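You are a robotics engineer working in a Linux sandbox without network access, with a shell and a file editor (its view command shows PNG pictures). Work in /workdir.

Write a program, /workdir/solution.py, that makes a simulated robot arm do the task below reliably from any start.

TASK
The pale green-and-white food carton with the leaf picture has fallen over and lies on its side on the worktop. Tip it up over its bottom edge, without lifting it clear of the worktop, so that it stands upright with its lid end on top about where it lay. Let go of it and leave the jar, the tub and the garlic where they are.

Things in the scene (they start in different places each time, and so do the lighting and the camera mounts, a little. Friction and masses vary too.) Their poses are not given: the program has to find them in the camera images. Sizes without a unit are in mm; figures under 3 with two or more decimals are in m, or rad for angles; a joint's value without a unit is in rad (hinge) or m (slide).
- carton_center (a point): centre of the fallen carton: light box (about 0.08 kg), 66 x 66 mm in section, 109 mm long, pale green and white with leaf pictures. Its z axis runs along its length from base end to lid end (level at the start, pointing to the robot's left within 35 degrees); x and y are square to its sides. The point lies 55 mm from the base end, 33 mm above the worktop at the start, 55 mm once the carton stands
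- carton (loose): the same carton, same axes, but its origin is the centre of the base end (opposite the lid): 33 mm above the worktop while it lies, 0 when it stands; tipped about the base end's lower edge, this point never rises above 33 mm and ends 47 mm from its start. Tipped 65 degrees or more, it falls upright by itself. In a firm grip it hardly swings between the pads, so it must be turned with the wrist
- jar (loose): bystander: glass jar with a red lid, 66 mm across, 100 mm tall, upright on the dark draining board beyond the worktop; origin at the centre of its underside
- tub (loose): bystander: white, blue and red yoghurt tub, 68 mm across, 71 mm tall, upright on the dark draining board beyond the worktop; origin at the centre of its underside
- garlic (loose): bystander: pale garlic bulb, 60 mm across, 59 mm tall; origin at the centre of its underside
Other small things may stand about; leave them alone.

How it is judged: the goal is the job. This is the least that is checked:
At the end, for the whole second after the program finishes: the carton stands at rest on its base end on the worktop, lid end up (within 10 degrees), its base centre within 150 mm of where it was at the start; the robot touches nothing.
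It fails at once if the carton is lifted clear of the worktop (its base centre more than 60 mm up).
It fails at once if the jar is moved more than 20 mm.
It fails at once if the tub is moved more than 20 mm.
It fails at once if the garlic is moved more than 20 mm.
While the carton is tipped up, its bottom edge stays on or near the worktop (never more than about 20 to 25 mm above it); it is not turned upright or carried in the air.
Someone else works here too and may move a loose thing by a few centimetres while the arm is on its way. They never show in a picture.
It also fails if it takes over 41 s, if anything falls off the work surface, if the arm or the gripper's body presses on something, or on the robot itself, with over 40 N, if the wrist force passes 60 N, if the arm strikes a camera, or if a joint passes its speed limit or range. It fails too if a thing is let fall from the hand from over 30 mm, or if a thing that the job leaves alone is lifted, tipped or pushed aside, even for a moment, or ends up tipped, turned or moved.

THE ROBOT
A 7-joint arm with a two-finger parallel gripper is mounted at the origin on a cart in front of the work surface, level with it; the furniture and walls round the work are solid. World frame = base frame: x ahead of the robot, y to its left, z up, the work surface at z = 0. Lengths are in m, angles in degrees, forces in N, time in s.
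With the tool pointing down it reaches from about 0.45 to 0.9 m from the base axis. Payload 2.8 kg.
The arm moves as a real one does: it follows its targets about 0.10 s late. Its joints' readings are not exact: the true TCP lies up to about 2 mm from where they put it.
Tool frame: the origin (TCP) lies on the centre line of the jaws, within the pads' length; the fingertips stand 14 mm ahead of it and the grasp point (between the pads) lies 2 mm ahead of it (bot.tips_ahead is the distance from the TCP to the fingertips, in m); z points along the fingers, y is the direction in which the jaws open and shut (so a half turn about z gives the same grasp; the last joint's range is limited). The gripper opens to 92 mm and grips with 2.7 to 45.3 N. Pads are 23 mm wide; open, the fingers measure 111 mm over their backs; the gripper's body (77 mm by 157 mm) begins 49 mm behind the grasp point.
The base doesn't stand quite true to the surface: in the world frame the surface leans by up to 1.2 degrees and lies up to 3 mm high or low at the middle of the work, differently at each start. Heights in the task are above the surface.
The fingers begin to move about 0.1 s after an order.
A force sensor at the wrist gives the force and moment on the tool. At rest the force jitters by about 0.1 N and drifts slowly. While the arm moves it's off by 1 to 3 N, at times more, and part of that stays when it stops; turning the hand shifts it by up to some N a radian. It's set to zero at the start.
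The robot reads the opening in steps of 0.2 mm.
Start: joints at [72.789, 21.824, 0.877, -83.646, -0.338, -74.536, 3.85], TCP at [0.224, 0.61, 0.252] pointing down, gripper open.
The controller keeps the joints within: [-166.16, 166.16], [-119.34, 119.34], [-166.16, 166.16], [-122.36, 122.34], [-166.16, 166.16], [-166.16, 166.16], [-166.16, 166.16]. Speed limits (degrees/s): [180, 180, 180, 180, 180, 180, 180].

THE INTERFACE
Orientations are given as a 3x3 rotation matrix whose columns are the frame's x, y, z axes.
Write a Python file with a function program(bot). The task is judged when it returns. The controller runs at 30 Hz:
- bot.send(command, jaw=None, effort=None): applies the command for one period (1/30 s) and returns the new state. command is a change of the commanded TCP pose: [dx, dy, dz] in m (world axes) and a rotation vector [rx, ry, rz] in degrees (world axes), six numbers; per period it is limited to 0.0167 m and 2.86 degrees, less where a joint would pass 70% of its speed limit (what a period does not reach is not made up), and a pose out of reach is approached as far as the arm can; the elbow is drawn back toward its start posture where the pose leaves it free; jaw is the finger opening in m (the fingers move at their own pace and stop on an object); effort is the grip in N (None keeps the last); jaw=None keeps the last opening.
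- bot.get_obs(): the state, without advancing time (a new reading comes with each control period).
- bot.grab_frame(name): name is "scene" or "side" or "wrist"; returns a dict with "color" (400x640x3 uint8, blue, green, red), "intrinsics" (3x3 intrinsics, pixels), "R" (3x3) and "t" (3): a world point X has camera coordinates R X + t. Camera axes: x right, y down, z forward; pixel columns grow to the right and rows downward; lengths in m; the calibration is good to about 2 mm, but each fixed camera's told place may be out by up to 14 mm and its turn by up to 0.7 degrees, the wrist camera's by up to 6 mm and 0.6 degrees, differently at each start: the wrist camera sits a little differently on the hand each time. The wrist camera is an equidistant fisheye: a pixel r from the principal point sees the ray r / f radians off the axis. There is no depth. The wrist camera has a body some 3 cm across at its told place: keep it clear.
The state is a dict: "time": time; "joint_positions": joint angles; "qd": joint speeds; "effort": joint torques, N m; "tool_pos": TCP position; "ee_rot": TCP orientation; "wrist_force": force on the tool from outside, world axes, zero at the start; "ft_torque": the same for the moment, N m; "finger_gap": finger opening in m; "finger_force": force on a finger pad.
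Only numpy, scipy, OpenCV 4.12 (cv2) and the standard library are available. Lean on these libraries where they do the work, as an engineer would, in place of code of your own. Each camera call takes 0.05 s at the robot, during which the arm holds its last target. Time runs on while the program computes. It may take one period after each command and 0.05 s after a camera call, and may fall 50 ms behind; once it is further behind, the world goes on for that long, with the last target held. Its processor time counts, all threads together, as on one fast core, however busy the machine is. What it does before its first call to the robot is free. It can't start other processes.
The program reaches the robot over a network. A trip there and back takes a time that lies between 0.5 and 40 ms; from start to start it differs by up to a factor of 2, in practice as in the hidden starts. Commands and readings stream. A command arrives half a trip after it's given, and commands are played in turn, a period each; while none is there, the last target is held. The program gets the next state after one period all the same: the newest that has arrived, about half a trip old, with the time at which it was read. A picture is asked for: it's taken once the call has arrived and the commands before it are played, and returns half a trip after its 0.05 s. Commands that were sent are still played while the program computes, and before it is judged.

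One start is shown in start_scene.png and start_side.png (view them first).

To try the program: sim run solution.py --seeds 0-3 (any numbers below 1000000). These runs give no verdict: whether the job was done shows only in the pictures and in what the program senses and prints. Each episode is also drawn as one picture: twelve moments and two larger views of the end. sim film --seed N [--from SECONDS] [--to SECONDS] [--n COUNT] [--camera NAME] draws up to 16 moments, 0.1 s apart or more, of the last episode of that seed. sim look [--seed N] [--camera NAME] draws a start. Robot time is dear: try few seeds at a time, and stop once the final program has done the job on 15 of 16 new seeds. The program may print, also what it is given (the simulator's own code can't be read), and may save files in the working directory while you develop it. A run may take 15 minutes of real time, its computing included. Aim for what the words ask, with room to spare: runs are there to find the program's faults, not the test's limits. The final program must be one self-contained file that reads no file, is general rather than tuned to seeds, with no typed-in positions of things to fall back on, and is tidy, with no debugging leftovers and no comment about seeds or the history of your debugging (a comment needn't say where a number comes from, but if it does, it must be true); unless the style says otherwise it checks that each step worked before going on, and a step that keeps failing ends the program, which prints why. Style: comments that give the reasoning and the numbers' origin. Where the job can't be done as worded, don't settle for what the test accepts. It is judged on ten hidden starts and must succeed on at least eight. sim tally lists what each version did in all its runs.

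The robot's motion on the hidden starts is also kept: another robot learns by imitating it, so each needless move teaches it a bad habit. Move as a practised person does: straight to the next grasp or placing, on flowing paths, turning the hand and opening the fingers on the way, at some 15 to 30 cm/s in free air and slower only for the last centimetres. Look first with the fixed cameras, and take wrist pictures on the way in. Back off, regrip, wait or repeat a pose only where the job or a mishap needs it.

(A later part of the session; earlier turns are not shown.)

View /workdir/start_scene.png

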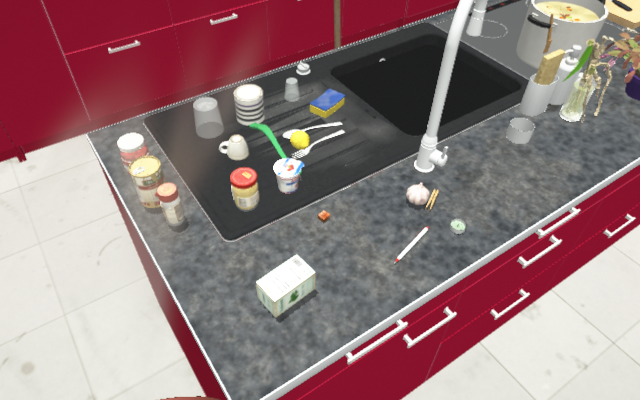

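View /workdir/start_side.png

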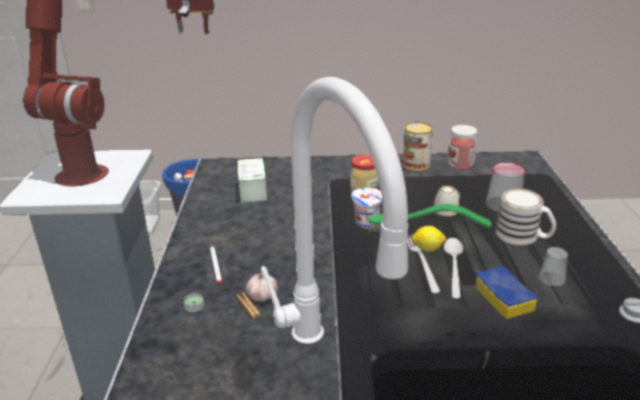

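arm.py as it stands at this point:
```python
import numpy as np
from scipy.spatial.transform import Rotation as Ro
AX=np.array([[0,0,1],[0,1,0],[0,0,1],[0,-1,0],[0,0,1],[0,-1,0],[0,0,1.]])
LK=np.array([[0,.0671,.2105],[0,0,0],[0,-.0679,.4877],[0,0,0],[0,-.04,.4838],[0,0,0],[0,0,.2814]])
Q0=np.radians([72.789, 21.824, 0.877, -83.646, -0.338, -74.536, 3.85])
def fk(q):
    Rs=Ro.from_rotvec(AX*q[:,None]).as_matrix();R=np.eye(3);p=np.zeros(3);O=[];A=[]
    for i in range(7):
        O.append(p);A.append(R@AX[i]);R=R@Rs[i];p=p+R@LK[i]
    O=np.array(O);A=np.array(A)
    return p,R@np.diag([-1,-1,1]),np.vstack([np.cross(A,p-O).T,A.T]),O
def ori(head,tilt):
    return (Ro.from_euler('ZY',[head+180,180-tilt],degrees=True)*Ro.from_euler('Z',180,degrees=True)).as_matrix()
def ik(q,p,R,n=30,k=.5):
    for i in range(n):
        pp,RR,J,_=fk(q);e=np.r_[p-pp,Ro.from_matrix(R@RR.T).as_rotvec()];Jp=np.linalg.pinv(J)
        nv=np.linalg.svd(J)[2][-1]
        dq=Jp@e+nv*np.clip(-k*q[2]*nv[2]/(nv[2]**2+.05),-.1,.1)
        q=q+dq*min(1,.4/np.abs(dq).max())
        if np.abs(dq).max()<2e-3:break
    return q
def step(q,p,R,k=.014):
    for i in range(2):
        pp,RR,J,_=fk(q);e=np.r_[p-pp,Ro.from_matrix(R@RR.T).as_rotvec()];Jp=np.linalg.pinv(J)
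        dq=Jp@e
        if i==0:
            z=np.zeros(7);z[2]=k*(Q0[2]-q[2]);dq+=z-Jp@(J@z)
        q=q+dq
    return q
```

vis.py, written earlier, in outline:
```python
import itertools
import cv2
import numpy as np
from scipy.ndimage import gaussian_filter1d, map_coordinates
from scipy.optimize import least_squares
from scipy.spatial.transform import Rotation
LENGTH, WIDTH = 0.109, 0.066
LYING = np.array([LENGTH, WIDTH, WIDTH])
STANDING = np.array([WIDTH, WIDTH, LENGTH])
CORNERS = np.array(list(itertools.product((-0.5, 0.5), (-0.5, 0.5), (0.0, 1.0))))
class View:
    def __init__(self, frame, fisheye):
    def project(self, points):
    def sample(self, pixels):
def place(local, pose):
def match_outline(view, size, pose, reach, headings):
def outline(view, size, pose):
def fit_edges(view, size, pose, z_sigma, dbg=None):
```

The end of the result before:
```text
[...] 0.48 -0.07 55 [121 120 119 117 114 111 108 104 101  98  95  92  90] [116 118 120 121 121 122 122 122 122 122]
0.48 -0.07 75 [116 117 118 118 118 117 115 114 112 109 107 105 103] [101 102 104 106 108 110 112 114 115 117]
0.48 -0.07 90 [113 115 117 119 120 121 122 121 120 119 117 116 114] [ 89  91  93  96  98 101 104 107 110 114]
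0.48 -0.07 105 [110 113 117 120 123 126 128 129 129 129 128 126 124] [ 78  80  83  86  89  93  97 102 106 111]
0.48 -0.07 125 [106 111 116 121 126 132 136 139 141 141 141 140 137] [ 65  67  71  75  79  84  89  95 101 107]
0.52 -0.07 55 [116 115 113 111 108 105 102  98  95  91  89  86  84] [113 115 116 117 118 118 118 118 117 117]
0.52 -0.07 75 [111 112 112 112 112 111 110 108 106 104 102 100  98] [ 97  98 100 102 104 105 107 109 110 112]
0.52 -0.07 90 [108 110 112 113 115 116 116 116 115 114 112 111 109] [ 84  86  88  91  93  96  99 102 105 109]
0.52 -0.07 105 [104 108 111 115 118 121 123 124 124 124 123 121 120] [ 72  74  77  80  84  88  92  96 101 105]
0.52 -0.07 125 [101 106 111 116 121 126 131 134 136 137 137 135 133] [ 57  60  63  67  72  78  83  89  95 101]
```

```bash
cd /workdir; cat > t5.py <<'E'
from arm import *
np.set_printoptions(precision=0,suppress=True,linewidth=150)
def ik3(p,R,q3,q):
    q=q.copy();q[2]=q3;I=[0,1,3,4,5,6]
    for i in range(40):
        pp,RR,J,O=fk(q);e=np.r_[p-pp,Ro.from_matrix(R@RR.T).as_rotvec()]
        dq=np.linalg.solve(J[:,I],e);q[I]+=dq*min(1,.3/np.abs(dq).max())
        if np.abs(dq).max()<1e-4:return q
    return q*np.nan
for x,y,h,t in((.46,-.07,125,30),(.46,-.07,125,0),(.46,-.07,105,30),(.46,-.07,90,40)):
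    u=np.array([np.cos(np.radians(h)),np.sin(np.radians(h)),0]);c=np.array([x,y,0])
    g=c+.03*u+[0,0,.045];print(x,y,h,t)
    for sg in(1,-1):
      q=ik(np.radians([0,30,0,-95,0,-60,100]),g,ori(h,t))
      for a in range(0,121,20):
        q=ik3(g,ori(h,t),np.radians(sg*a),q);print(np.degrees(q))
        if np.isnan(q[0]):break
E
python3 t5.py
```

```text
0.46 -0.07 125 30
[  14.   11.    0. -139.  -59.  -33.  120.]
[  -5.    9.   20. -141.  -62.  -36.  123.]
[ -22.    7.   40. -144.  -62.  -38.  125.]
[ -39.    7.   60. -146.  -62.  -40.  128.]
[ -55.    8.   80. -147.  -62.  -44.  130.]
[ -69.   20.  100. -148.  -65.  -57.  135.]
[ -91.  -14.  120. -147.  -40.  -29.  121.]
[  14.   11.    0. -139.  -59.  -33.  120.]
[  34.   15.  -20. -136.  -52.  -30.  116.]
[  53.   23.  -40. -133.  -36.  -24.  105.]
[  69.   41.  -60. -127.   15.  -21.   60.]
[  73.   70.  -80. -123.   71.  -41.   12.]
[  65.  104. -100. -123.   97.  -76.   -1.]
[  50.  127. -120. -125.  112. -102.   -1.]
0.46 -0.07 125 0
[  -1.   14.    0. -124.   -0.  -42.   54.]
[ -19.   11.   20. -127.   -6.  -42.   60.]
[ -36.   10.   40. -130.  -10.  -43.   65.]
[ -53.   10.   60. -132.  -13.  -43.   71.]
[ -69.   13.   80. -134.  -19.  -45.   79.]
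[ -82.   30.  100. -136.  -37.  -56.   98.]
[-114.  -20.  120. -131.   27.  -42.   42.]
[  -1.   14.    0. -124.   -0.  -42.   54.]
[  17.   18.  -20. -120.    9.  -43.   47.]
[  34.   26.  -40. -117.   23.  -45.   35.]
[  47.   40.  -60. -114.   45.  -53.   18.]
[  51.   66.  -80. -112.   70.  -72.   -1.]
[  45.   95. -100. -112.   91. -101.  -11.]
[  32.  117. -120. -114.  107. -126.  -13.]
0.46 -0.07 105 30
[  17.   16.    0. -131.  -46.  -44.  128.]
[  -2.   14.   20. -134.  -51.  -48.  133.]
[ -19.   13.   40. -136.  -53.  -51.  136.]
[ -36.   15.   60. -138.  -55.  -55.  140.]
[ -51.   21.   80. -140.  -58.  -63.  145.]
[ -62.   46.  100. -141.  -68.  -89.  153.]
[ -55.  103.  120. -140.  -91. -146.  149.]
[  17.   16.    0. -131.  -46.  -44.  128.]
[  35.   21.  -20. -127.  -37.  -40.  122.]
[  53.   29.  -40. -124.  -20.  -35.  109.]
[  67.   47.  -60. -120.   17.  -34.   78.]
[  70.   74.  -80. -116.   60.  -50.   41.]
[  64.  104. -100. -116.   86.  -78.   25.]
[  50.  125. -120. -117.  101. -101.   21.]
0.46 -0.07 90 40
[  20.   24.    0. -124.  -45.  -58.  144.]
[   3.   22.   20. -127.  -51.  -63.  149.]
[ -14.   23.   40. -130.  -55.  -69.  154.]
[ -30.   27.   60. -132.  -58.  -76.  158.]
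[ -44.   38.   80. -133.  -63.  -90.  164.]
[ -52.   70.  100. -134.  -74. -123.  171.]
[ -44.  116.  120. -132. -121. -167.  145.]
[  20.   24.    0. -124.  -45.  -58.  144.]
[  38.   29.  -20. -121.  -36.  -53.  137.]
[  55.   39.  -40. -117.  -19.  -47.  124.]
[  67.   57.  -60. -113.   12.  -45.   97.]
[  70.   83.  -80. -110.   50.  -57.   66.]
[  65.  109. -100. -110.   76.  -78.   48.]
[  53.  127. -120. -111.   91.  -98.   41.]
```

```bash
cd /workdir; cat > t6.py <<'E'
from vis import *
import pickle
np.set_printoptions(precision=4,suppress=True)
L,F=pickle.load(open('d/k.pkl','rb'));D=[]
for o,f in F:
    v=View(f['wrist'],True);p=np.array([.547,-.103,0,1.])
    sc,p=match_outline(v,LYING,p,.06,p[3]+np.radians(np.arange(-20,21,5)))
    d={};su,p=fit_edges(v,LYING,p,.01,d);su,p=fit_edges(v,LYING,p,.01,d)
    loc,tan=outline(v,LYING,p);px=v.project(place(loc,p));al=v.project(place(loc+.01*tan,p))-px;n=al[:,::-1]*[1,-1]/np.linalg.norm(al,axis=1,keepdims=True)
    D.append((v,v.R.copy(),v.t.copy(),v.K.copy(),loc/LYING,n,d['found'],d['good']))
for use in ([],[0,1,2],[0,1,2,3,4,5,6]):
  def res(x):
    r=[];e=np.zeros(7);e[use]=x[13:][use]
    for v,R,t,K,loc,n,fo,g in D:
        dR=Rotation.from_rotvec(x[7:10]).as_matrix();v.R=dR@R;v.t=dR@t+x[10:13];v.K=K.copy();v.K[0,0]*=1+e[3];v.K[1,1]*=1+e[3]
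        X=place(Rotation.from_rotvec([e[4],e[5],0]).apply(loc*(LYING+e[:3])),x[:4])
        r.append(np.sum((v.project(X)-fo)*n,1)[g])
    return np.r_[np.concatenate(r),x[7:10]/.01,x[10:13]/.005,x[4:7],x[13:]*.01]
  s=least_squares(res,np.r_[p,np.zeros(16)],loss='soft_l1',f_scale=.5);print(s.x,np.median(np.abs(s.fun)))
E
python3 t6.py
```

```text
[ 0.5508 -0.1046  0.0028  1.0241  0.     -0.     -0.      0.0026 -0.0183
  0.0041  0.0081  0.0042  0.0067  0.      0.      0.      0.      0.
  0.      0.    ] 0.8507190473317117
[ 0.5516 -0.1036  0.0056  1.003   0.      0.      0.     -0.0025 -0.0076
 -0.006   0.0061  0.0024 -0.0009 -0.0018 -0.0047 -0.0021  0.      0.
  0.      0.    ] 0.28113944441646294
[ 0.5512 -0.1033  0.0057  1.0025  0.      0.     -0.     -0.0014 -0.009
 -0.0058  0.0062  0.0027 -0.0019 -0.0015 -0.0047 -0.0023 -0.0048  0.0061
 -0.0057  0.    ] 0.2759686491332959
```

```bash
cd /workdir; cat > solution.py <<'E'
"""Stand the fallen carton up by tipping it over its bottom edge.

The carton is found in the scene camera and followed in the wrist camera on the
way in. The hand leans over the lid end, grips the two side faces there and
turns a quarter turn about the carton's bottom edge, which the force sensor
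keeps resting lightly on the worktop.

The carton lies near the inner limit of the arm's reach. If its lid end points
back at the robot, the elbow cannot fold far enough for that leaning grip. The
hand then comes in upright and first steers the lid end outward between loose
fingers, leaning over as it goes.

A carton pose is [x, y, z, heading]: the centre of the face it rests on and the
direction from base end to lid end. A hand pose is [x, y, z, heading, lean]: the
grasp point, the heading of the carton that its jaws would fit, and how far the
hand leans from upright toward the lid end. Units are m, rad, N and s.
"""
import itertools
from collections import namedtuple

import cv2
import numpy as np
from scipy.integrate import cumulative_trapezoid
from scipy.interpolate import BPoly
from scipy.ndimage import gaussian_filter1d
from scipy.optimize import least_squares
from scipy.spatial.transform import Rotation

cv2.setNumThreads(1)  # the time of all threads counts, and the images are small

DT = 1 / 30
DEG = np.pi / 180
UP = np.array([0.0, 0.0, 1.0])

# ---- The carton (sizes from the task) and the grip on it
LENGTH, WIDTH, HEIGHT = 0.109, 0.063, 0.066
LYING = np.array([LENGTH, WIDTH, HEIGHT])
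STANDING = np.array([HEIGHT, WIDTH, LENGTH])
CORNERS = np.array(list(itertools.product((-0.5, 0.5), (-0.5, 0.5), (0.0, 1.0))))
GRIP_ALONG, GRIP_HEIGHT = 0.085, 0.046
OPEN = 0.092
LOOSE = WIDTH + 0.003
GRIP_FORCE = 30.0
EDGE_FORCE = 2.5

# ---- The arm
START_JOINTS = DEG * np.array([72.789, 21.824, 0.877, -83.646, -0.338, -74.536, 3.85])
AXES = np.array([[0, 0, 1], [0, 1, 0], [0, 0, 1], [0, -1, 0], [0, 0, 1], [0, -1, 0], [0, 0, 1.0]])
LINKS = np.array([[0, 0.0671, 0.2105], [0, 0, 0], [0, -0.0679, 0.4877], [0, 0, 0],
                  [0, -0.04, 0.4838], [0, 0, 0], [0, 0, 0.2814]])
GRASP_AHEAD = 0.002
MAX_BEND = 119.5 * DEG
ARRIVAL_SWING = -20 * DEG

# ---- Motion
SPEED, ENTRY_SPEED, ACCELERATION = 0.30, 0.12, 0.6
TURN_RATE = 78 * DEG
ENTRY = 0.075
LOOK_AT = (0.17, 0.068)
TIP_TIME = 2.2

Plan = namedtuple("Plan", "entry grip end_heading")


class StepFailed(Exception):
    """A step did not work; the message says why."""


def direction(heading):
    return np.stack([np.cos(heading), np.sin(heading), np.zeros_like(heading)], axis=-1)


def smooth(s):
    """Rises from 0 to 1 as s does, starting and ending at rest."""
    s = np.clip(s, 0.0, 1.0)
    return s * s * (3 - 2 * s)


# ---------------------------------------------------------------- vision

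class View:
    """One picture with its camera model."""

    def __init__(self, bot, name):
        frame = bot.grab_frame(name)
        self.K, self.R, self.t = frame["intrinsics"], frame["R"], frame["t"]
        self.eye = -self.R.T @ self.t
        self.fisheye = name == "wrist"
        # The weakest colour channel is high only on pale things: the dark
        # worktop, the red hand and the red cupboards all come out low.
        blue, green, red = cv2.split(frame["color"])
        self.pale = np.minimum(np.minimum(blue, green), red).astype(np.float32)
        self.last_row = 345 if self.fisheye else len(self.pale)

    def project(self, points):
        c = points @ self.R.T + self.t
        if self.fisheye:
            r = np.maximum(np.hypot(c[..., 0], c[..., 1]), 1e-9)
            scale = np.arctan2(r, c[..., 2]) / r
        else:
            scale = 1.0 / c[..., 2]
        return c[..., :2] * scale[..., None] * np.diag(self.K)[:2] + self.K[:2, 2]

    def sample(self, pixels):
        return cv2.remap(self.pale, pixels.astype(np.float32), None, cv2.INTER_LINEAR)


def place(points, pose):
    """Carton coordinates to world coordinates."""
    c, s = np.cos(pose[3]), np.sin(pose[3])
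    return points @ np.array([[c, s, 0], [-s, c, 0], [0, 0, 1]]) + pose[:3]


def match_silhouette(view, size, guess, reach, turns):
    """Coarse search round a guess for a pale box on a dark ground."""
    cell, half = 0.003, 40
    top = guess[2] + size[2]
    n = int(reach / cell) + half
    offsets = np.arange(-n, n + 1) * cell
    x, y = np.meshgrid(guess[0] + offsets, guess[1] + offsets)
    plan = view.sample(view.project(np.dstack([x, y, np.full_like(x, top)])))
    if not plan.any():
        return 0.0, guess
    worktop = np.percentile(plan[plan > 0], 40)
    plan = np.clip(plan / worktop, 1.1, 2.1).astype(np.float32)
    best = (0.0, guess)
    for heading in guess[3] + turns:
        rays = place(CORNERS * size, np.r_[guess[:3], heading]) - view.eye
        flat = view.eye[:2] + rays[:, :2] * (top - view.eye[2]) / rays[:, 2:]
        hull = cv2.convexHull(np.rint(((flat - guess[:2]) / cell + half) * 16).astype(np.int32))
        inside = cv2.fillConvexPoly(np.zeros((2 * half + 1,) * 2, np.float32), hull, 1.0, shift=4)
        rim = cv2.dilate(inside, np.ones((9, 9))) - inside
        if not rim.any():
            continue
        scores = cv2.matchTemplate(plan, inside / inside.sum() - rim / rim.sum(), cv2.TM_CCORR)
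        _, score, _, (col, row) = cv2.minMaxLoc(scores)
        if score > best[0]:
            best = (score, np.array([x[0, col + half], y[row + half, 0], guess[2], heading]))
    return best


def outline(view, size, pose):
    """Points on the box's silhouette (carton coordinates) and its outward normals in the picture."""
    eye = place(view.eye - pose[:3], np.array([0, 0, 0, -pose[3]]))
    low, high = CORNERS[0] * size, CORNERS[-1] * size
    points, tangents = [], []
    for a, b in itertools.combinations(CORNERS * size, 2):
        along = a != b
        facing = np.where(a == high, eye > high, eye < low)
        # An edge is on the silhouette if just one of its two faces is seen.
        if along.sum() == 1 and facing[~along].sum() == 1:
            points.append(a + np.linspace(0.12, 0.88, 12)[:, None] * (b - a))
            tangents.append(np.tile(b - a, (12, 1)))
    points, tangents = np.vstack(points), np.vstack(tangents)
    pixels = view.project(place(points, pose))
    along = view.project(place(points + 0.01 * tangents, pose)) - pixels
    normals = along[:, ::-1] * [1, -1] / np.linalg.norm(along, axis=1, keepdims=True)
    middle = view.project(place(UP * size / 2, pose))
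    normals *= np.sign(np.sum(normals * (pixels - middle), axis=1, keepdims=True))
    seen = pixels[:, 1] < view.last_row
    return points[seen], normals[seen]


def fit_edges(view, size, pose):
    """Pull the box's silhouette onto the pale-to-dark edges of the picture."""
    pixels_per_m = view.K[0, 0] / np.linalg.norm(view.eye - pose[:3])
    z_weight = 300.0 if view.fisheye else 6000.0
    for span in (0.010, 0.005, 0.003):
        points, normals = outline(view, size, pose)
        if len(points) < 24:
            return 0.0, pose
        pixels = view.project(place(points, pose))
        width = max(3.0, span * pixels_per_m)
        steps = np.arange(-width, width, 0.25)
        profiles = view.sample(pixels[:, None] + steps[:, None] * normals[:, None])
        drop = -gaussian_filter1d(np.sqrt(profiles), 4, axis=1, order=1, mode="nearest")
        edges = pixels + steps[drop.argmax(axis=1), None] * normals
        sharp = drop.max(axis=1) > 0.08

        def misses(p):
            across = np.sum((view.project(place(points, p)) - edges) * normals, axis=1)
            return np.r_[across[sharp], z_weight * p[2]]

        fit = least_squares(misses, pose, loss="soft_l1", f_scale=0.7, x_scale=[1, 1, 1, 20], max_nfev=8)
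        pose = fit.x
    return np.sum(np.abs(fit.fun[:-1]) < 2.0) / len(points), pose


def find_near(view, size, guess):
    """The carton's pose if it is within 6 cm and 25 degrees of the guess, else None."""
    _, pose = match_silhouette(view, size, guess, 0.06, DEG * np.arange(-20, 21, 10))
    score, pose = match_silhouette(view, size, pose, 0.02, DEG * np.arange(-6, 7, 3))
    support, pose = fit_edges(view, size, pose)
    return pose if score > 0.35 and support > 0.5 else None


def find_lying(bot):
    """Search the worktop within reach for the fallen carton with the scene camera."""
    view = View(bot, "scene")
    middle = np.array([0.6, 0.0, 0.0, 90 * DEG])
    _, pose = match_silhouette(view, LYING, middle, 0.28, DEG * np.arange(-40, 41, 10))
    pose = find_near(view, LYING, pose)
    if pose is None:
        raise StepFailed("the scene camera shows no lying carton")
    return pose


# ---------------------------------------------------------------- reach

def tool_frame(hand):
    """TCP position and orientation of one or more hand poses."""
    heading, lean = hand[..., 3], hand[..., 4]
    angles = np.stack([heading + np.pi, np.pi - lean, np.full_like(lean, np.pi)], axis=-1)
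    rotation = Rotation.from_euler("ZYZ", angles)
    return hand[..., :3] - rotation.apply(GRASP_AHEAD * UP), rotation


def forward(joints):
    """TCP positions, orientations and Jacobians for rows of joint angles."""
    position, frame = np.zeros((len(joints), 3)), np.tile(np.eye(3), (len(joints), 1, 1))
    origins, axes = [], []
    for angle, axis, link in zip(joints.T, AXES, LINKS):
        origins.append(position)
        axes.append(frame @ axis)
        frame = frame @ Rotation.from_rotvec(np.outer(angle, axis)).as_matrix()
        position = position + frame @ link
    axes = np.array(axes)
    jacobian = np.dstack([np.cross(axes, position - np.array(origins)), axes]).transpose(1, 2, 0)
    return position, frame * [-1, -1, 1], jacobian


def elbow_bend(hands, swing):
    """How far joint 4 must fold for each hand pose, with joint 3 at `swing`."""
    position, rotation = tool_frame(hands.reshape(-1, 5))
    joints = np.tile(DEG * np.array([0, 25, 0, -110, 0, -50, 100.0]), (len(position), 1))
    joints[:, 0], joints[:, 2] = -swing, swing
    free = [0, 1, 3, 4, 5, 6]
    for _ in range(7):
        p, frame, jacobian = forward(joints)
        error = np.hstack([position - p, (rotation * Rotation.from_matrix(frame).inv()).as_rotvec()])
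        step = np.linalg.solve(jacobian[:, :, free], error[..., None])[..., 0]
        joints[:, free] += step / np.maximum(1.0, np.abs(step).max(axis=1, keepdims=True) / 0.6)
    return -joints[:, 3].reshape(hands.shape[:-1])


def holding(edge, heading, lean, tipped=0.0, along=GRIP_ALONG, height=GRIP_HEIGHT):
    """Hand poses that hold the carton tipped up about the middle of its bottom edge."""
    heading, lean, tipped = np.broadcast_arrays(heading, lean, tipped)
    out = along * np.cos(tipped) - height * np.sin(tipped)
    up = along * np.sin(tipped) + height * np.cos(tipped)
    point = edge + out[..., None] * direction(heading) + up[..., None] * UP
    return np.concatenate([point, np.stack([heading, lean - tipped], axis=-1)], axis=-1)


def bottom_edge(carton):
    return carton[:3] - LENGTH / 2 * direction(carton[3])


def first_reachable(bends):
    """Index of the first choice within the elbow's range, or else of the nearest to it."""
    return np.argmin(np.maximum(bends, MAX_BEND))


def plan_grip(carton, swing):
    """The hand poses for putting the fingers round the carton and for gripping it."""
    edge, heading = bottom_edge(carton), carton[3]
    leans = DEG * np.r_[45, 50, 40, 55, 35, 60, 30:-31:-5]
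    entries = holding(edge, heading, leans)
    bends = elbow_bend(entries, swing)
    choice = first_reachable(bends)
    if bends[choice] > MAX_BEND + 3 * DEG:
        raise StepFailed("the carton lies too near the robot to be reached")
    entry = entries[choice]
    if entry[4] > 32 * DEG:
        return entry, entry
    grips = np.array([holding(edge + out * edge * [1, 1, 0] / np.hypot(*edge[:2]),
                              heading - DEG * np.arange(0, 61, 5), 45 * DEG) for out in (0, 0.03)])
    grips[..., 3] = np.maximum(grips[..., 3], 0)
    grips = grips[grips[..., 3] > min(heading - DEG, 70 * DEG)]
    return entry, grips[first_reachable(elbow_bend(grips, swing / 2))]


def plan_end_heading(edge, grip):
    headings = min(grip[3], 95 * DEG) + DEG * np.arange(0, 36, 5)
    hands = holding(edge, headings, grip[4], 90 * DEG)
    return headings[first_reachable(elbow_bend(hands, 0.0))]


# ---------------------------------------------------------------- motion

class Arm:
    """Streams hand poses to the robot and remembers what has been commanded."""

    def __init__(self, bot):
        self.bot = bot
        self.obs = bot.get_obs()
        position, frame, _ = forward(START_JOINTS[None])
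        self.position, self.rotation = position[0], Rotation.from_matrix(frame[0])
        heading = np.arctan2(frame[0, 1, 0], frame[0, 0, 0]) + np.pi
        self.hand = np.r_[self.position - GRASP_AHEAD * UP, heading, 0.0]
        self.force = np.zeros(3)

    def step(self, hand, jaw=None, effort=None):
        position, rotation = tool_frame(hand)
        shift = position - self.position
        turn = (rotation * self.rotation.inv()).as_rotvec(degrees=True)
        shift /= max(1.0, np.linalg.norm(shift) / 0.0165)
        turn /= max(1.0, np.linalg.norm(turn) / 2.85)
        self.obs = self.bot.send(np.r_[shift, turn], jaw=jaw, effort=effort)
        self.position = self.position + shift
        self.rotation = Rotation.from_rotvec(turn, degrees=True) * self.rotation
        self.hand = hand
        self.force += 0.5 * (self.obs["wrist_force"] - self.force)

    def wait_for(self, done, seconds, jaw=None, effort=None):
        for _ in range(round(seconds / DT)):
            if done():
                return True
            self.step(self.hand, jaw, effort)
        return done()

    @property
    def gap(self):
        return self.obs["finger_gap"]

    @property
    def swing(self):
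        return DEG * self.obs["joint_positions"][2]


def backward(heading, lean):
    return np.sin(lean) * direction(heading) + np.cos(lean) * UP


class Approach:
    """A curve from the hand's pose to the entry pose that ends in a straight run."""

    def __init__(self, start, goal):
        self.start = start
        u = np.linspace(0, 2, 241)
        hands = self.pose(u, goal)
        length = np.linalg.norm(np.diff(hands[:, :3], axis=0), axis=1)
        turn = np.linalg.norm(np.diff(hands[:, 3:], axis=0), axis=1)
        self.u, self.left = u, np.r_[np.cumsum(length[::-1])[::-1], 0]
        step = np.maximum(np.maximum(length, turn * SPEED / TURN_RATE), 1e-6)
        s = np.r_[0, np.cumsum(step)]
        speed = np.sqrt(np.minimum.reduce([
            np.full_like(s, SPEED ** 2), 2 * ACCELERATION * s, ACCELERATION * (s[-1] - s),
            ENTRY_SPEED ** 2 + ACCELERATION * np.maximum(self.left - ENTRY, 0)]))
        self.times = np.r_[0, np.cumsum(2 * step / (speed[1:] + speed[:-1]))]

    def pose(self, u, goal):
        back = backward(goal[3], np.clip(goal[4], 0, 40 * DEG))
        gate = goal[:3] + ENTRY * back
        span = np.linalg.norm(gate - self.start[:3])
        bend = gate + 0.16 * span * back
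        bow = (self.start[:3] + bend) / 2
        bow[:2] *= 1 + 0.25 * span
        curve = BPoly(np.array([self.start[:3], bow, bend, gate])[:, None], [0, 1])
        first = np.minimum(u, 1.0)
        point = curve(first) - np.multiply.outer(u - first, ENTRY * back)
        done = 1 - (1 - np.minimum(u / 0.92, 1.0)) ** 2
        heading = self.start[3] + (goal[3] - self.start[3]) * done
        lean = self.start[4] + (goal[4] - self.start[4]) * smooth(u / 0.92)
        return np.concatenate([point, np.stack([heading, lean], axis=-1)], axis=-1)

    def at(self, time, goal):
        u = np.interp(time, self.times, self.u)
        return self.pose(u, goal), np.interp(u, self.u, self.left)


def reach_in(arm, carton, swing):
    """Bring the open fingers round the lid end, looking twice on the way."""
    entry, grip = plan_grip(carton, swing)
    path = Approach(arm.hand, entry)
    looks = list(LOOK_AT)
    eased, goal = entry.copy(), entry.copy()
    time, pace, rest_force = 0.0, 1.0, arm.force.copy()
    while time < path.times[-1] - 2 * DT:
        time += pace * DT
        eased += 0.25 * (entry - eased)
        goal += 0.25 * (eased - goal)
        hand, left = path.at(time, goal)
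        if looks and left < looks[0]:
            looks.pop(0)
            time += pace * DT
            arm.step(path.at(time, goal)[0])
            time += pace * DT
            seen = find_near(View(arm.bot, "wrist"), LYING, carton)
            if seen is not None:
                carton = seen
                entry, grip = plan_grip(carton, 0.85 * arm.swing)
            elif not looks:
                raise StepFailed("the wrist camera does not show the carton")
            rest_force = arm.force.copy()
            continue
        arm.step(hand, OPEN)
        behind = np.linalg.norm(entry[:3] - goal[:3]) + 0.03 * np.linalg.norm(entry[3:] - goal[3:])
        wanted = 1.0 if looks else np.clip((0.014 - behind) / 0.008, 0.0, 1.0)
        pace += np.clip(wanted - pace, -0.3, 0.15)
        if left < ENTRY and np.linalg.norm(arm.force - rest_force) > 8.0:
            raise StepFailed("the fingers ran into something on the way in")
    return carton, entry, grip


def steer(arm, entry, grip):
    """Slide the lid end outward between loose fingers while the hand leans over."""
    if not arm.wait_for(lambda: arm.gap < LOOSE + 0.008, 1.5, LOOSE, 10.0):
        raise StepFailed("the fingers would not close round the carton")
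    start = arm.hand
    base = [hand[:3] - GRIP_ALONG * direction(hand[3]) for hand in (start, grip)]
    steps = round(max(0.9, 1.8 * np.linalg.norm((grip - start)[3:]) / TURN_RATE) / DT)
    for s in np.arange(1, steps + 1) / steps:
        first, second = smooth(s / 0.75), smooth((s - 0.15) / 0.85)
        heading = start[3] + first * (grip[3] - start[3])
        point = base[0] + first * (base[1] - base[0]) + GRIP_ALONG * direction(heading)
        arm.step(np.r_[point, heading, start[4] + second * (grip[4] - start[4])])


def take_hold(arm, carton):
    """Grip, and return the grasp point's place on the carton: (along, height)."""
    if not arm.wait_for(lambda: arm.obs["finger_force"] > 0.6 * GRIP_FORCE, 1.5, WIDTH - 0.02, GRIP_FORCE) \
            or abs(arm.gap - WIDTH) > 0.006:
        raise StepFailed(f"the fingers closed to {1000 * arm.gap:.0f} mm, not on the carton's sides")
    expected = np.r_[arm.hand[:2] - (GRIP_ALONG - LENGTH / 2) * direction(arm.hand[3])[:2], carton[2], arm.hand[3]]
    support, seen = fit_edges(View(arm.bot, "wrist"), LYING, expected)
    print("hold", arm.gap, support, seen - expected)
    return GRIP_ALONG, GRIP_HEIGHT


def tip_up(arm, along, height):
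    """Turn the held carton a quarter turn about its bottom edge and seat it."""
    grip = arm.hand
    edge = grip[:3] - along * direction(grip[3]) - height * UP
    end_heading = plan_end_heading(edge, grip)
    zero = arm.rest_force
    lift = 0.0
    steps = round(TIP_TIME / DT)
    for i in range(1, steps + 31):
        s = smooth(i / steps)
        pressing = arm.force[2] - zero
        if i > steps + 3 and pressing > 0.6 * EDGE_FORCE:
            return edge, end_heading
        if pressing > 30.0:
            raise StepFailed("the carton jammed while it was tipped")
        lift = np.clip(lift + DT * np.clip(0.002 * (pressing - EDGE_FORCE), -0.006, 0.02), -0.012, 0.012)
        heading = grip[3] + s * (end_heading - grip[3])
        arm.step(holding(edge + lift * UP, heading, grip[4], 90 * DEG * s, along, height))
        arm.bot.note = (s, lift, pressing)
        if arm.gap < WIDTH - 0.01:
            raise StepFailed("the carton slipped out of the fingers")
    return edge, end_heading


def let_go(arm):
    """Open the fingers and draw them back and up, clear of the carton."""
    if not arm.wait_for(lambda: arm.gap > WIDTH + 0.012, 1.5, OPEN):
        raise StepFailed("the fingers would not open")
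    start = arm.hand
    back = backward(start[3], start[4])
    for s in smooth(np.arange(1, 25) / 24):
        arm.step(start + np.r_[0.07 * s * back + 0.04 * s * s * UP, 0, 0])


def program(bot):
    arm = Arm(bot)
    carton = find_lying(bot)
    print("scene", carton)
    carton, entry, grip = reach_in(arm, carton, ARRIVAL_SWING)
    print("wrist", carton, entry[3:] / DEG, grip[3:] / DEG)
    arm.step(entry)
    if grip[4] != entry[4]:
        steer(arm, entry, grip)
    arm.rest_force = arm.force[2]
    along, height = take_hold(arm, carton)
    edge, heading = tip_up(arm, along, height)
    let_go(arm)
    expected = np.r_[edge - HEIGHT / 2 * direction(heading), heading]
    print("end", expected, find_near(View(bot, "wrist"), STANDING, expected))
E
cat > fake.py <<'E'
import numpy as np, solution as S, arm as A, sys, io, contextlib
from scipy.spatial.transform import Rotation as Ro
np.set_printoptions(precision=3,suppress=True,linewidth=170)
class Bot:
    def __init__(s): s.q=A.Q0.copy();s.p,s.R=A.fk(s.q)[:2];s.gap=.092;s.jaw=.092;s.L=[];s.P=[]
    def get_obs(s): return dict(time=len(s.L)/30,joint_positions=np.degrees(s.q),tool_pos=s.p,ee_rot=s.R,finger_gap=s.gap,finger_force=30.*(s.gap<=S.WIDTH and s.jaw<S.WIDTH),wrist_force=np.array([0,0,2.5*(s.gap<=S.WIDTH)]))
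    def send(s,c,jaw=None,effort=None):
        s.p=s.p+c[:3];s.R=Ro.from_rotvec(c[3:],degrees=True).as_matrix()@s.R;s.q=A.step(s.q,s.p,s.R,.0167)
        if jaw is not None:s.jaw=jaw
        s.gap=max(S.WIDTH,s.gap+np.clip(s.jaw-s.gap,-.003,.003));s.L.append(np.degrees(s.q));s.P.append(np.r_[s.p,s.gap]);return s.get_obs()
def run(c,move=np.zeros(4)):
    S.find_lying=lambda b:c;S.View=lambda *a:None;S.find_near=lambda v,sz,g:c+move if sz is S.LYING else g;S.fit_edges=lambda v,s,p:(1,p)
    pl=[];pg=PG
    def w(*a): r=pg(*a);pl.append(r);return r
    S.plan_grip=w
    b=Bot()
    try:
        with contextlib.redirect_stdout(io.StringIO()) as f: S.program(b)
    except S.StepFailed as e: print(c,e);return
    L=np.array(b.L);P=np.array(b.P);k=np.argmax(P[:,3]<.09);m=np.argmax(P[:,3]<=S.WIDTH);e,g=pl[-1]
    print((c+move)[:2],'%4.0f'%np.degrees(c[3]),'lean0 %3.0f in %3.0f grip %3.0f/%3.0f'%(pl[0][0][4]/S.DEG,e[4]/S.DEG,g[3]/S.DEG,g[4]/S.DEG),'q3 %3.0f %3.0f'%(L[k,2],L[-1,2]),'q4 %.0f %.0f %.0f'%(-L[:k,3].min(),-L[k:m,3].min(),-L[m:,3].min()),'q6 %.0f q7 %.0f'%(L[:,5].max(),L[:,6].max()),'qd %.0f'%(np.abs(np.diff(L,axis=0)).max()*30),'t %.1f %.1f'%(k/30,len(L)/30))
    return b
PG=S.plan_grip
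if __name__=='__main__':
    for c in np.load('d/P.npy'): run(c)
    print()
    for x in (.45,):
      for y in (-.02,-.13):
        for h in (55,75,90,105,125): run(np.array([x+.03*np.cos(h*S.DEG)+.01,y,0,h*S.DEG]),np.array([-.03,0,0,0]))
E
python3 fake.py
```

```text
[ 0.546 -0.108]   57 lean0  45 in  45 grip  57/ 45 q3 -25  -4 q4 96 90 110 q6 -51 q7 137 qd 84 t 4.1 7.7
[ 0.479 -0.023]  123 lean0   0 in   0 grip  98/ 45 q3 -20  -5 q4 118 118 114 q6 -40 q7 127 qd 117 t 3.4 8.1
[ 0.511 -0.102]   60 lean0  45 in  45 grip  60/ 45 q3 -26  -6 q4 98 97 113 q6 -51 q7 138 qd 89 t 4.0 7.6
[ 0.467 -0.102]   95 lean0   5 in  10 grip  85/ 45 q3 -23  -4 q4 119 119 116 q6 -41 q7 132 qd 92 t 3.7 8.1
[ 0.57  -0.078]   61 lean0  45 in  45 grip  61/ 45 q3 -25  -2 q4 94 87 108 q6 -52 q7 136 qd 81 t 4.0 7.6
[ 0.543 -0.035]   73 lean0  45 in  45 grip  73/ 45 q3 -26  -3 q4 96 96 108 q6 -52 q7 135 qd 83 t 3.9 7.4
[ 0.516 -0.091]   77 lean0  45 in  45 grip  77/ 45 q3 -27  -2 q4 105 105 110 q6 -51 q7 134 qd 85 t 3.9 7.4
[ 0.535 -0.027]   71 lean0  45 in  45 grip  71/ 45 q3 -26  -4 q4 96 96 110 q6 -52 q7 137 qd 85 t 3.9 7.4
[ 0.495 -0.034]  125 lean0   5 in   5 grip 100/ 45 q3 -21  -3 q4 118 118 113 q6 -39 q7 124 qd 114 t 3.5 8.0
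[ 0.516 -0.099]  110 lean0  20 in  20 grip  95/ 45 q3 -24   2 q4 119 119 113 q6 -36 q7 128 qd 85 t 3.7 8.0
[ 0.564 -0.112]   64 lean0  45 in  45 grip  64/ 45 q3 -26  -1 q4 96 91 105 q6 -53 q7 134 qd 78 t 4.1 7.6
[ 0.505 -0.079]   57 lean0  45 in  45 grip  57/ 45 q3 -26  -8 q4 97 96 116 q6 -49 q7 141 qd 94 t 4.0 7.6
[ 0.453 -0.057]  121 lean0  -5 in  -5 grip  91/ 45 q3 -22  -7 q4 119 119 116 q6 -41 q7 127 qd 123 t 3.5 8.3
[ 0.475 -0.109]  125 lean0   0 in   0 grip  90/ 45 q3 -21  -4 q4 117 118 113 q6 -39 q7 122 qd 122 t 3.7 8.5
[ 0.509 -0.092]  117 lean0  10 in  15 grip  97/ 45 q3 -24  -0 q4 119 120 114 q6 -35 q7 125 qd 99 t 3.6 8.0
[ 0.551 -0.041]   59 lean0  45 in  45 grip  59/ 45 q3 -25  -5 q4 93 88 113 q6 -50 q7 139 qd 88 t 4.0 7.6
[ 0.521 -0.08 ]   77 lean0  45 in  45 grip  77/ 45 q3 -27  -2 q4 103 104 109 q6 -52 q7 134 qd 84 t 3.9 7.4
[ 0.541 -0.113]   77 lean0  45 in  45 grip  77/ 45 q3 -27   1 q4 102 102 106 q6 -52 q7 132 qd 79 t 3.9 7.5
[ 0.525 -0.052]   61 lean0  45 in  45 grip  61/ 45 q3 -26  -6 q4 95 94 114 q6 -50 q7 139 qd 90 t 4.0 7.5
[ 0.528 -0.027]   61 lean0  45 in  45 grip  61/ 45 q3 -25  -7 q4 94 92 116 q6 -49 q7 140 qd 92 t 4.0 7.5
[ 0.469 -0.074]   93 lean0  60 in  55 grip  93/ 55 q3 -26  -3 q4 119 119 121 q6 -47 q7 145 qd 102 t 3.7 7.3
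[ 0.554 -0.064]   61 lean0  45 in  45 grip  61/ 45 q3 -25  -4 q4 94 89 110 q6 -51 q7 138 qd 84 t 4.0 7.6
[ 0.485 -0.107]  101 lean0  10 in  15 grip  91/ 45 q3 -25  -2 q4 119 119 116 q6 -39 q7 130 qd 90 t 3.7 8.1
[ 0.521 -0.128]   92 lean0  45 in  45 grip  92/ 45 q3 -28   3 q4 114 114 115 q6 -46 q7 132 qd 88 t 3.8 7.4
[ 0.491 -0.082]   89 lean0  45 in  45 grip  89/ 45 q3 -27  -1 q4 115 115 116 q6 -48 q7 135 qd 92 t 3.7 7.3
[ 0.486 -0.131]   80 lean0  45 in  45 grip  80/ 45 q3 -27  -2 q4 112 112 114 q6 -49 q7 135 qd 90 t 3.9 7.5
[ 0.491 -0.104]  106 lean0  10 in  15 grip  91/ 45 q3 -24  -1 q4 119 120 115 q6 -38 q7 129 qd 88 t 3.7 8.1
[ 0.533 -0.094]   72 lean0  45 in  45 grip  72/ 45 q3 -27  -2 q4 100 100 107 q6 -52 q7 134 qd 82 t 3.9 7.5
[ 0.564 -0.033]   59 lean0  45 in  45 grip  59/ 45 q3 -25  -4 q4 92 86 113 q6 -50 q7 139 qd 87 t 4.0 7.6
[ 0.485 -0.072]   74 lean0  45 in  45 grip  74/ 45 q3 -26  -6 q4 107 107 114 q6 -50 q7 138 qd 92 t 3.9 7.4
[ 0.478 -0.079]   96 lean0  15 in  60 grip  96/ 60 q3 -30  -3 q4 119 119 121 q6 -46 q7 146 qd 103 t 3.7 7.2
[ 0.538 -0.123]   85 lean0  45 in  45 grip  85/ 45 q3 -28   3 q4 107 108 109 q6 -50 q7 130 qd 81 t 3.9 7.4
[ 0.49  -0.064]   78 lean0  45 in  45 grip  78/ 45 q3 -27  -5 q4 108 108 114 q6 -50 q7 137 qd 91 t 3.8 7.4
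[ 0.472 -0.09 ]  122 lean0   0 in   0 grip  92/ 45 q3 -22  -5 q4 118 118 114 q6 -39 q7 123 qd 121 t 3.6 8.3
[ 0.456 -0.026]   98 lean0   0 in   0 grip  88/ 45 q3 -21  -7 q4 119 119 117 q6 -43 q7 135 qd 100 t 3.6 8.1
[ 0.464 -0.083]  124 lean0  -5 in   0 grip  89/ 45 q3 -23  -6 q4 119 119 113 q6 -40 q7 124 qd 119 t 3.6 8.4
[ 0.486 -0.084]   82 lean0  45 in  45 grip  82/ 45 q3 -27  -3 q4 112 112 115 q6 -49 q7 136 qd 91 t 3.8 7.4
[ 0.497 -0.071]   80 lean0  45 in  45 grip  80/ 45 q3 -27  -3 q4 108 109 113 q6 -50 q7 136 qd 89 t 3.8 7.4
[ 0.495 -0.101]   99 lean0  20 in  25 grip  89/ 45 q3 -26   0 q4 119 119 115 q6 -40 q7 133 qd 89 t 3.7 8.1
[ 0.491 -0.031]   72 lean0  45 in  45 grip  72/ 45 q3 -26  -7 q4 103 103 114 q6 -50 q7 139 qd 93 t 3.8 7.4
[ 0.553 -0.056]   60 lean0  45 in  45 grip  60/ 45 q3 -25  -5 q4 94 89 112 q6 -50 q7 138 qd 86 t 4.0 7.6

[ 0.447 -0.02 ]   55 lean0  45 in  45 grip  55/ 45 q3 -25 -13 q4 101 101 122 q6 -48 q7 146 qd 120 t 4.0 7.6
[ 0.438 -0.02 ]   75 lean0  45 in  45 grip  75/ 45 q3 -26 -12 q4 111 111 120 q6 -49 q7 142 qd 103 t 3.8 7.3
[ 0.43 -0.02]   90 lean0  45 in  50 grip  90/ 50 q3 -27  -9 q4 119 119 123 q6 -48 q7 144 qd 106 t 3.6 7.2
[ 0.422 -0.02 ]  105 lean0  -5 in -20 grip  85/ 45 q3 -21 -11 q4 119 121 119 q6 -43 q7 135 qd 124 t 3.5 8.5
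[ 0.413 -0.02 ]  125 lean0 -10 in -15 grip  85/ 45 q3 -22 -11 q4 120 122 118 q6 -42 q7 134 qd 129 t 3.4 8.5
[ 0.447 -0.13 ]   55 lean0  45 in  45 grip  55/ 45 q3 -27 -11 q4 104 105 118 q6 -49 q7 141 qd 99 t 4.1 7.7
[ 0.438 -0.13 ]   75 lean0  45 in  45 grip  75/ 45 q3 -28  -7 q4 116 116 119 q6 -49 q7 138 qd 99 t 3.9 7.5
[ 0.43 -0.13]   90 lean0  10 in  -5 grip  75/ 45 q3 -22  -8 q4 119 119 117 q6 -43 q7 132 qd 110 t 3.8 8.5
[ 0.422 -0.13 ]  105 lean0   0 in -10 grip  75/ 45 q3 -23  -9 q4 118 119 116 q6 -42 q7 129 qd 122 t 3.8 8.7
[ 0.413 -0.13 ]  125 lean0  -5 in -10 grip  80/ 45 q3 -24  -9 q4 119 121 116 q6 -40 q7 126 qd 128 t 3.7 8.8
```

```bash
cd /workdir; python3 - <<'E'
s=open('solution.py').read()
a=s.index('def plan_grip');b=s.index('# ---------------------------------------------------------------- motion')
s=s[:a]+'''def plan_entry(carton, swing, lean):
    """The reachable hand pose round the lid end whose lean is nearest to `lean`."""
    leans = DEG * np.arange(60, -31, -5)
    leans = leans[np.argsort(np.abs(leans - lean), kind="stable")]
    edge = bottom_edge(carton)
    entries = holding(edge, carton[3], leans)
    bends = elbow_bend(entries, swing)
    early = elbow_bend(holding(edge, carton[3], leans, 20 * DEG), 0.6 * swing)
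    bends = np.where(leans > MIN_LEAN, np.maximum(bends, early), bends)
    choice = first_reachable(bends)
    if bends[choice] > MAX_BEND + 3 * DEG:
        raise StepFailed("the carton lies too near the robot to be reached")
    return entries[choice]


def ways_out(edge, headings):
    """Pairs of (edge position, heading) to choose from, those that keep the edge in place first."""
    outward = np.r_[edge[:2], 0.0] / np.hypot(*edge[:2])
    slides = np.repeat([0.0, 0.02, 0.04], len(headings))
    return edge + np.outer(slides, outward), np.tile(headings, 3)


def plan_steer(entry, swing):
    """The least turn of the lying carton that lets the hand lean over its lid end."""
    edge = entry[:3] - GRIP_ALONG * direction(entry[3]) - GRIP_HEIGHT * UP
    edges, headings = ways_out(edge, np.linspace(min(entry[3], SAFE_HEADING), min(entry[3], 70 * DEG), 6))
    grips = holding(edges, headings, LEAN)
    return grips[first_reachable(elbow_bend(grips, 0.3 * swing))]


def plan_tip(edge, grip):
    """Where the bottom edge lies, and its heading, at the end of the tip."""
    heading = min(grip[3], SAFE_HEADING)
    edges, headings = ways_out(edge, np.linspace(heading, max(heading, 85 * DEG), 6))
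    choice = first_reachable(elbow_bend(holding(edges, headings, grip[4], 90 * DEG), 0.0) + 2 * DEG)
    return edges[choice], headings[choice]


'''+s[b:]
s=s.replace('ARRIVAL_SWING = -20 * DEG','ARRIVAL_SWING = -22 * DEG\nLEAN, MIN_LEAN = 45 * DEG, 33 * DEG\nSAFE_HEADING = 95 * DEG')
s=s.replace('entry, grip = plan_grip(carton, swing)','entry = plan_entry(carton, swing, LEAN)')
s=s.replace('entry, grip = plan_grip(carton, 0.85 * arm.swing)','entry = plan_entry(carton, 0.85 * arm.swing, entry[4])')
s=s.replace('return carton, entry, grip','arm.step(entry)\n    return carton')
s=s.replace('def steer(arm, entry, grip):','def steer(arm):').replace('''    start = arm.hand
    base =''','''    start = arm.hand
    grip = plan_steer(start, arm.swing)
    base =''').replace('1.8 * np.linalg','2.0 * np.linalg')
s=s.replace('end_heading = plan_end_heading(edge, grip)','end_edge, end_heading = plan_tip(edge, grip)').replace('return edge, end_heading','return end_edge, end_heading').replace('holding(edge + lift * UP,','holding(edge + s * (end_edge - edge) + lift * UP,')
s=s.replace('''carton, entry, grip = reach_in(arm, carton, ARRIVAL_SWING)
    print("wrist", carton, entry[3:] / DEG, grip[3:] / DEG)
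    arm.step(entry)
    if grip[4] != entry[4]:
        steer(arm, entry, grip)''','''carton = reach_in(arm, carton, ARRIVAL_SWING)
    print("wrist", carton, arm.hand[3:] / DEG)
    if arm.hand[4] < MIN_LEAN:
        steer(arm)''')
s=s.replace('Plan = namedtuple("Plan", "entry grip end_heading")\n\n','').replace('from collections import namedtuple\n','').replace('from scipy.integrate import cumulative_trapezoid\n','')
open('solution.py','w').write(s)
s=open('fake.py').read()
s=s.replace('S.plan_grip','S.plan_entry').replace('e,g=pl[-1]','e=pl[-1];g=[0,0,0,np.arctan2(*b.H[m][[1,0],1])-np.pi/2+np.pi*2*0,np.arccos(-b.H[m][2,2])]').replace('pl[0][0][4]','pl[0][4]').replace('s.P=[]','s.P=[];s.H=[]').replace('s.P.append','s.H.append(s.R);s.P.append').replace("'qd %.0f'%(np.abs(np.diff(L,axis=0)).max()*30)","'qd %.0f @%.1f'%(np.abs(np.diff(L,axis=0)).max()*30,np.abs(np.diff(L,axis=0)).max(1).argmax()/30)")
open('fake.py','w').write(s)
E
python3 fake.py
cat > logger.py <<'E'

class _Log:
    def __init__(s,b): s.b=b;s.L=[];s.F=[];s.note=None;s.tips_ahead=b.tips_ahead
    def get_obs(s): return s.b.get_obs()
    def send(s,c,jaw=None,effort=None):
        o=s.b.send(c,jaw=jaw,effort=effort);s.L.append((o,np.array(c),jaw,s.note));return o
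    def grab_frame(s,n):
        f=s.b.grab_frame(n);s.F.append((n,len(s.L),f,s.b.get_obs()));return f
_program=program
def program(bot):
    import pickle,os,time
    np.set_printoptions(precision=4,suppress=True)
    b=_Log(bot)
    try: _program(b)
    finally:
        n='/workdir/d/r%d.pkl'%(time.time()*10%1e7)
        pickle.dump((b.L,b.F),open(n,'wb'));print('log',n)
E
echo 'cat solution.py logger.py > dev.py; sim run dev.py --seeds $1' > go.sh
```

```text
[ 0.546 -0.108]   57 lean0  45 in  45 grip  57/ 45 q3 -25  -4 q4 96 90 110 q6 -51 q7 137 qd 84 @5.7 t 4.1 7.7
[ 0.479 -0.023]  123 lean0   0 in   0 grip -265/ 45 q3 -21  -5 q4 118 118 113 q6 -41 q7 127 qd 104 @4.2 t 3.4 8.3
[ 0.511 -0.102]   60 lean0  45 in  45 grip  60/ 45 q3 -26  -6 q4 98 97 113 q6 -51 q7 138 qd 89 @5.6 t 4.0 7.6
[ 0.467 -0.102]   95 lean0  10 in  10 grip  85/ 45 q3 -24  -4 q4 119 119 116 q6 -41 q7 132 qd 92 @5.9 t 3.7 8.1
[ 0.57  -0.078]   61 lean0  45 in  45 grip  61/ 45 q3 -25  -2 q4 94 87 108 q6 -52 q7 136 qd 81 @5.6 t 4.0 7.6
[ 0.543 -0.035]   73 lean0  45 in  45 grip  73/ 45 q3 -26  -3 q4 96 96 108 q6 -52 q7 135 qd 83 @5.4 t 3.9 7.4
[ 0.516 -0.091]   77 lean0  45 in  45 grip  77/ 45 q3 -27  -2 q4 105 105 110 q6 -51 q7 134 qd 85 @5.3 t 3.9 7.4
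[ 0.535 -0.027]   71 lean0  45 in  45 grip  71/ 45 q3 -26  -4 q4 96 96 110 q6 -52 q7 137 qd 85 @5.4 t 3.9 7.4
[ 0.495 -0.034]  125 lean0   5 in   5 grip -265/ 45 q3 -21  -3 q4 118 118 111 q6 -40 q7 126 qd 102 @4.1 t 3.5 8.2
[ 0.516 -0.099]  110 lean0  20 in  20 grip -265/ 45 q3 -24   2 q4 119 119 113 q6 -36 q7 128 qd 85 @5.7 t 3.7 8.0
[ 0.564 -0.112]   64 lean0  45 in  45 grip  64/ 45 q3 -26  -1 q4 96 91 105 q6 -53 q7 134 qd 78 @5.6 t 4.1 7.6
[ 0.505 -0.079]   57 lean0  45 in  45 grip  57/ 45 q3 -26  -8 q4 97 96 116 q6 -49 q7 141 qd 94 @5.6 t 4.0 7.6
[ 0.453 -0.057]  121 lean0  -5 in  -5 grip -270/ 45 q3 -22  -7 q4 119 119 115 q6 -41 q7 128 qd 110 @4.3 t 3.5 8.5
[ 0.475 -0.109]  125 lean0   0 in   0 grip -270/ 45 q3 -22  -4 q4 117 117 113 q6 -39 q7 121 qd 108 @4.5 t 3.7 8.6
[ 0.509 -0.092]  117 lean0  10 in  10 grip -265/ 45 q3 -22  -1 q4 117 118 112 q6 -38 q7 123 qd 98 @4.2 t 3.6 8.2
[ 0.551 -0.041]   59 lean0  45 in  45 grip  59/ 45 q3 -25  -5 q4 93 88 113 q6 -50 q7 139 qd 88 @5.6 t 4.0 7.6
[ 0.521 -0.08 ]   77 lean0  45 in  45 grip  77/ 45 q3 -27  -2 q4 103 104 109 q6 -52 q7 134 qd 84 @5.3 t 3.9 7.4
[ 0.541 -0.113]   77 lean0  45 in  45 grip  77/ 45 q3 -27   1 q4 102 102 106 q6 -52 q7 132 qd 79 @5.3 t 3.9 7.5
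[ 0.525 -0.052]   61 lean0  45 in  45 grip  61/ 45 q3 -26  -6 q4 95 94 114 q6 -50 q7 139 qd 90 @5.6 t 4.0 7.5
[ 0.528 -0.027]   61 lean0  45 in  45 grip  61/ 45 q3 -25  -7 q4 94 92 116 q6 -49 q7 140 qd 92 @5.6 t 4.0 7.5
[ 0.469 -0.074]   93 lean0  15 in  15 grip  84/ 45 q3 -24  -4 q4 119 119 116 q6 -42 q7 135 qd 93 @5.8 t 3.7 8.0
[ 0.554 -0.064]   61 lean0  45 in  45 grip  61/ 45 q3 -25  -4 q4 94 89 110 q6 -51 q7 138 qd 84 @5.6 t 4.0 7.6
[ 0.485 -0.107]  101 lean0  15 in  15 grip  90/ 45 q3 -24  -1 q4 119 119 116 q6 -39 q7 131 qd 90 @5.8 t 3.7 8.1
[ 0.521 -0.128]   92 lean0  45 in  45 grip -268/ 45 q3 -28   3 q4 114 114 115 q6 -46 q7 132 qd 88 @5.0 t 3.8 7.4
[ 0.491 -0.082]   89 lean0  45 in  45 grip  89/ 45 q3 -27  -1 q4 115 115 116 q6 -48 q7 135 qd 92 @5.0 t 3.7 7.3
[ 0.486 -0.131]   80 lean0  45 in  45 grip  80/ 45 q3 -27  -2 q4 112 112 114 q6 -49 q7 135 qd 90 @5.2 t 3.9 7.5
[ 0.491 -0.104]  106 lean0  10 in  10 grip -270/ 45 q3 -23  -2 q4 118 118 114 q6 -39 q7 127 qd 93 @4.3 t 3.7 8.2
[ 0.533 -0.094]   72 lean0  45 in  45 grip  72/ 45 q3 -27  -2 q4 100 100 107 q6 -52 q7 134 qd 82 @5.4 t 3.9 7.5
[ 0.564 -0.033]   59 lean0  45 in  45 grip  59/ 45 q3 -25  -4 q4 92 86 113 q6 -50 q7 139 qd 87 @5.7 t 4.0 7.6
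[ 0.485 -0.072]   74 lean0  45 in  45 grip  74/ 45 q3 -26  -6 q4 107 107 114 q6 -50 q7 138 qd 92 @5.3 t 3.9 7.4
[ 0.478 -0.079]   96 lean0  15 in  15 grip  85/ 45 q3 -24  -3 q4 119 119 115 q6 -41 q7 134 qd 91 @5.8 t 3.7 8.0
[ 0.538 -0.123]   85 lean0  45 in  45 grip  85/ 45 q3 -28   3 q4 107 108 109 q6 -50 q7 130 qd 81 @5.1 t 3.9 7.4
[ 0.49  -0.064]   78 lean0  45 in  45 grip  78/ 45 q3 -27  -5 q4 108 108 114 q6 -50 q7 137 qd 91 @5.2 t 3.8 7.4
[ 0.472 -0.09 ]  122 lean0   0 in   0 grip -270/ 45 q3 -22  -5 q4 118 118 113 q6 -40 q7 124 qd 106 @4.4 t 3.6 8.5
[ 0.456 -0.026]   98 lean0   0 in   0 grip -270/ 45 q3 -22  -7 q4 119 119 118 q6 -43 q7 134 qd 96 @6.0 t 3.6 8.2
[ 0.464 -0.083]  124 lean0   0 in   0 grip -270/ 45 q3 -22  -5 q4 119 119 114 q6 -40 q7 125 qd 109 @4.3 t 3.6 8.5
[ 0.486 -0.084]   82 lean0  45 in  45 grip  82/ 45 q3 -27  -3 q4 112 112 115 q6 -49 q7 136 qd 91 @5.2 t 3.8 7.4
[ 0.497 -0.071]   80 lean0  45 in  45 grip  80/ 45 q3 -27  -3 q4 108 109 113 q6 -50 q7 136 qd 89 @5.2 t 3.8 7.4
[ 0.495 -0.101]   99 lean0  20 in  20 grip -270/ 45 q3 -24  -0 q4 118 118 115 q6 -40 q7 132 qd 89 @5.8 t 3.7 8.1
[ 0.491 -0.031]   72 lean0  45 in  45 grip  72/ 45 q3 -26  -7 q4 103 103 114 q6 -50 q7 139 qd 93 @5.3 t 3.8 7.4
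[ 0.553 -0.056]   60 lean0  45 in  45 grip  60/ 45 q3 -25  -5 q4 94 89 112 q6 -50 q7 138 qd 86 @5.6 t 4.0 7.6

[ 0.447 -0.02 ]   55 lean0  45 in  45 grip  55/ 45 q3 -25 -12 q4 101 101 122 q6 -48 q7 146 qd 122 @5.5 t 4.0 7.6
[ 0.438 -0.02 ]   75 lean0  45 in  45 grip  75/ 45 q3 -26 -12 q4 111 111 120 q6 -49 q7 142 qd 103 @5.3 t 3.8 7.3
[ 0.43 -0.02]   90 lean0  30 in -20 grip  82/ 45 q3 -19 -11 q4 120 121 120 q6 -43 q7 138 qd 136 @2.9 t 3.6 8.7
[ 0.422 -0.02 ]  105 lean0  -5 in -20 grip  85/ 45 q3 -21 -11 q4 119 121 119 q6 -43 q7 135 qd 113 @4.5 t 3.5 8.7
[ 0.413 -0.02 ]  125 lean0 -10 in -15 grip  85/ 45 q3 -22 -11 q4 120 122 118 q6 -42 q7 134 qd 118 @4.4 t 3.4 8.7
[ 0.447 -0.13 ]   55 lean0  45 in  45 grip  55/ 45 q3 -27 -10 q4 104 105 118 q6 -49 q7 141 qd 103 @5.7 t 4.1 7.7
[ 0.438 -0.13 ]   75 lean0  45 in  60 grip  75/ 60 q3 -28  -8 q4 113 114 119 q6 -49 q7 146 qd 98 @5.5 t 3.9 7.5
[ 0.43 -0.13]   90 lean0  10 in  -5 grip  74/ 45 q3 -22  -8 q4 119 119 117 q6 -43 q7 133 qd 100 @4.5 t 3.8 8.6
[ 0.422 -0.13 ]  105 lean0   0 in -10 grip  75/ 45 q3 -23  -9 q4 118 119 116 q6 -42 q7 130 qd 110 @4.6 t 3.8 8.8
[ 0.413 -0.13 ]  125 lean0  -5 in -10 grip  75/ 45 q3 -24  -9 q4 119 120 115 q6 -41 q7 128 qd 113 @4.7 t 3.7 9.1
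```

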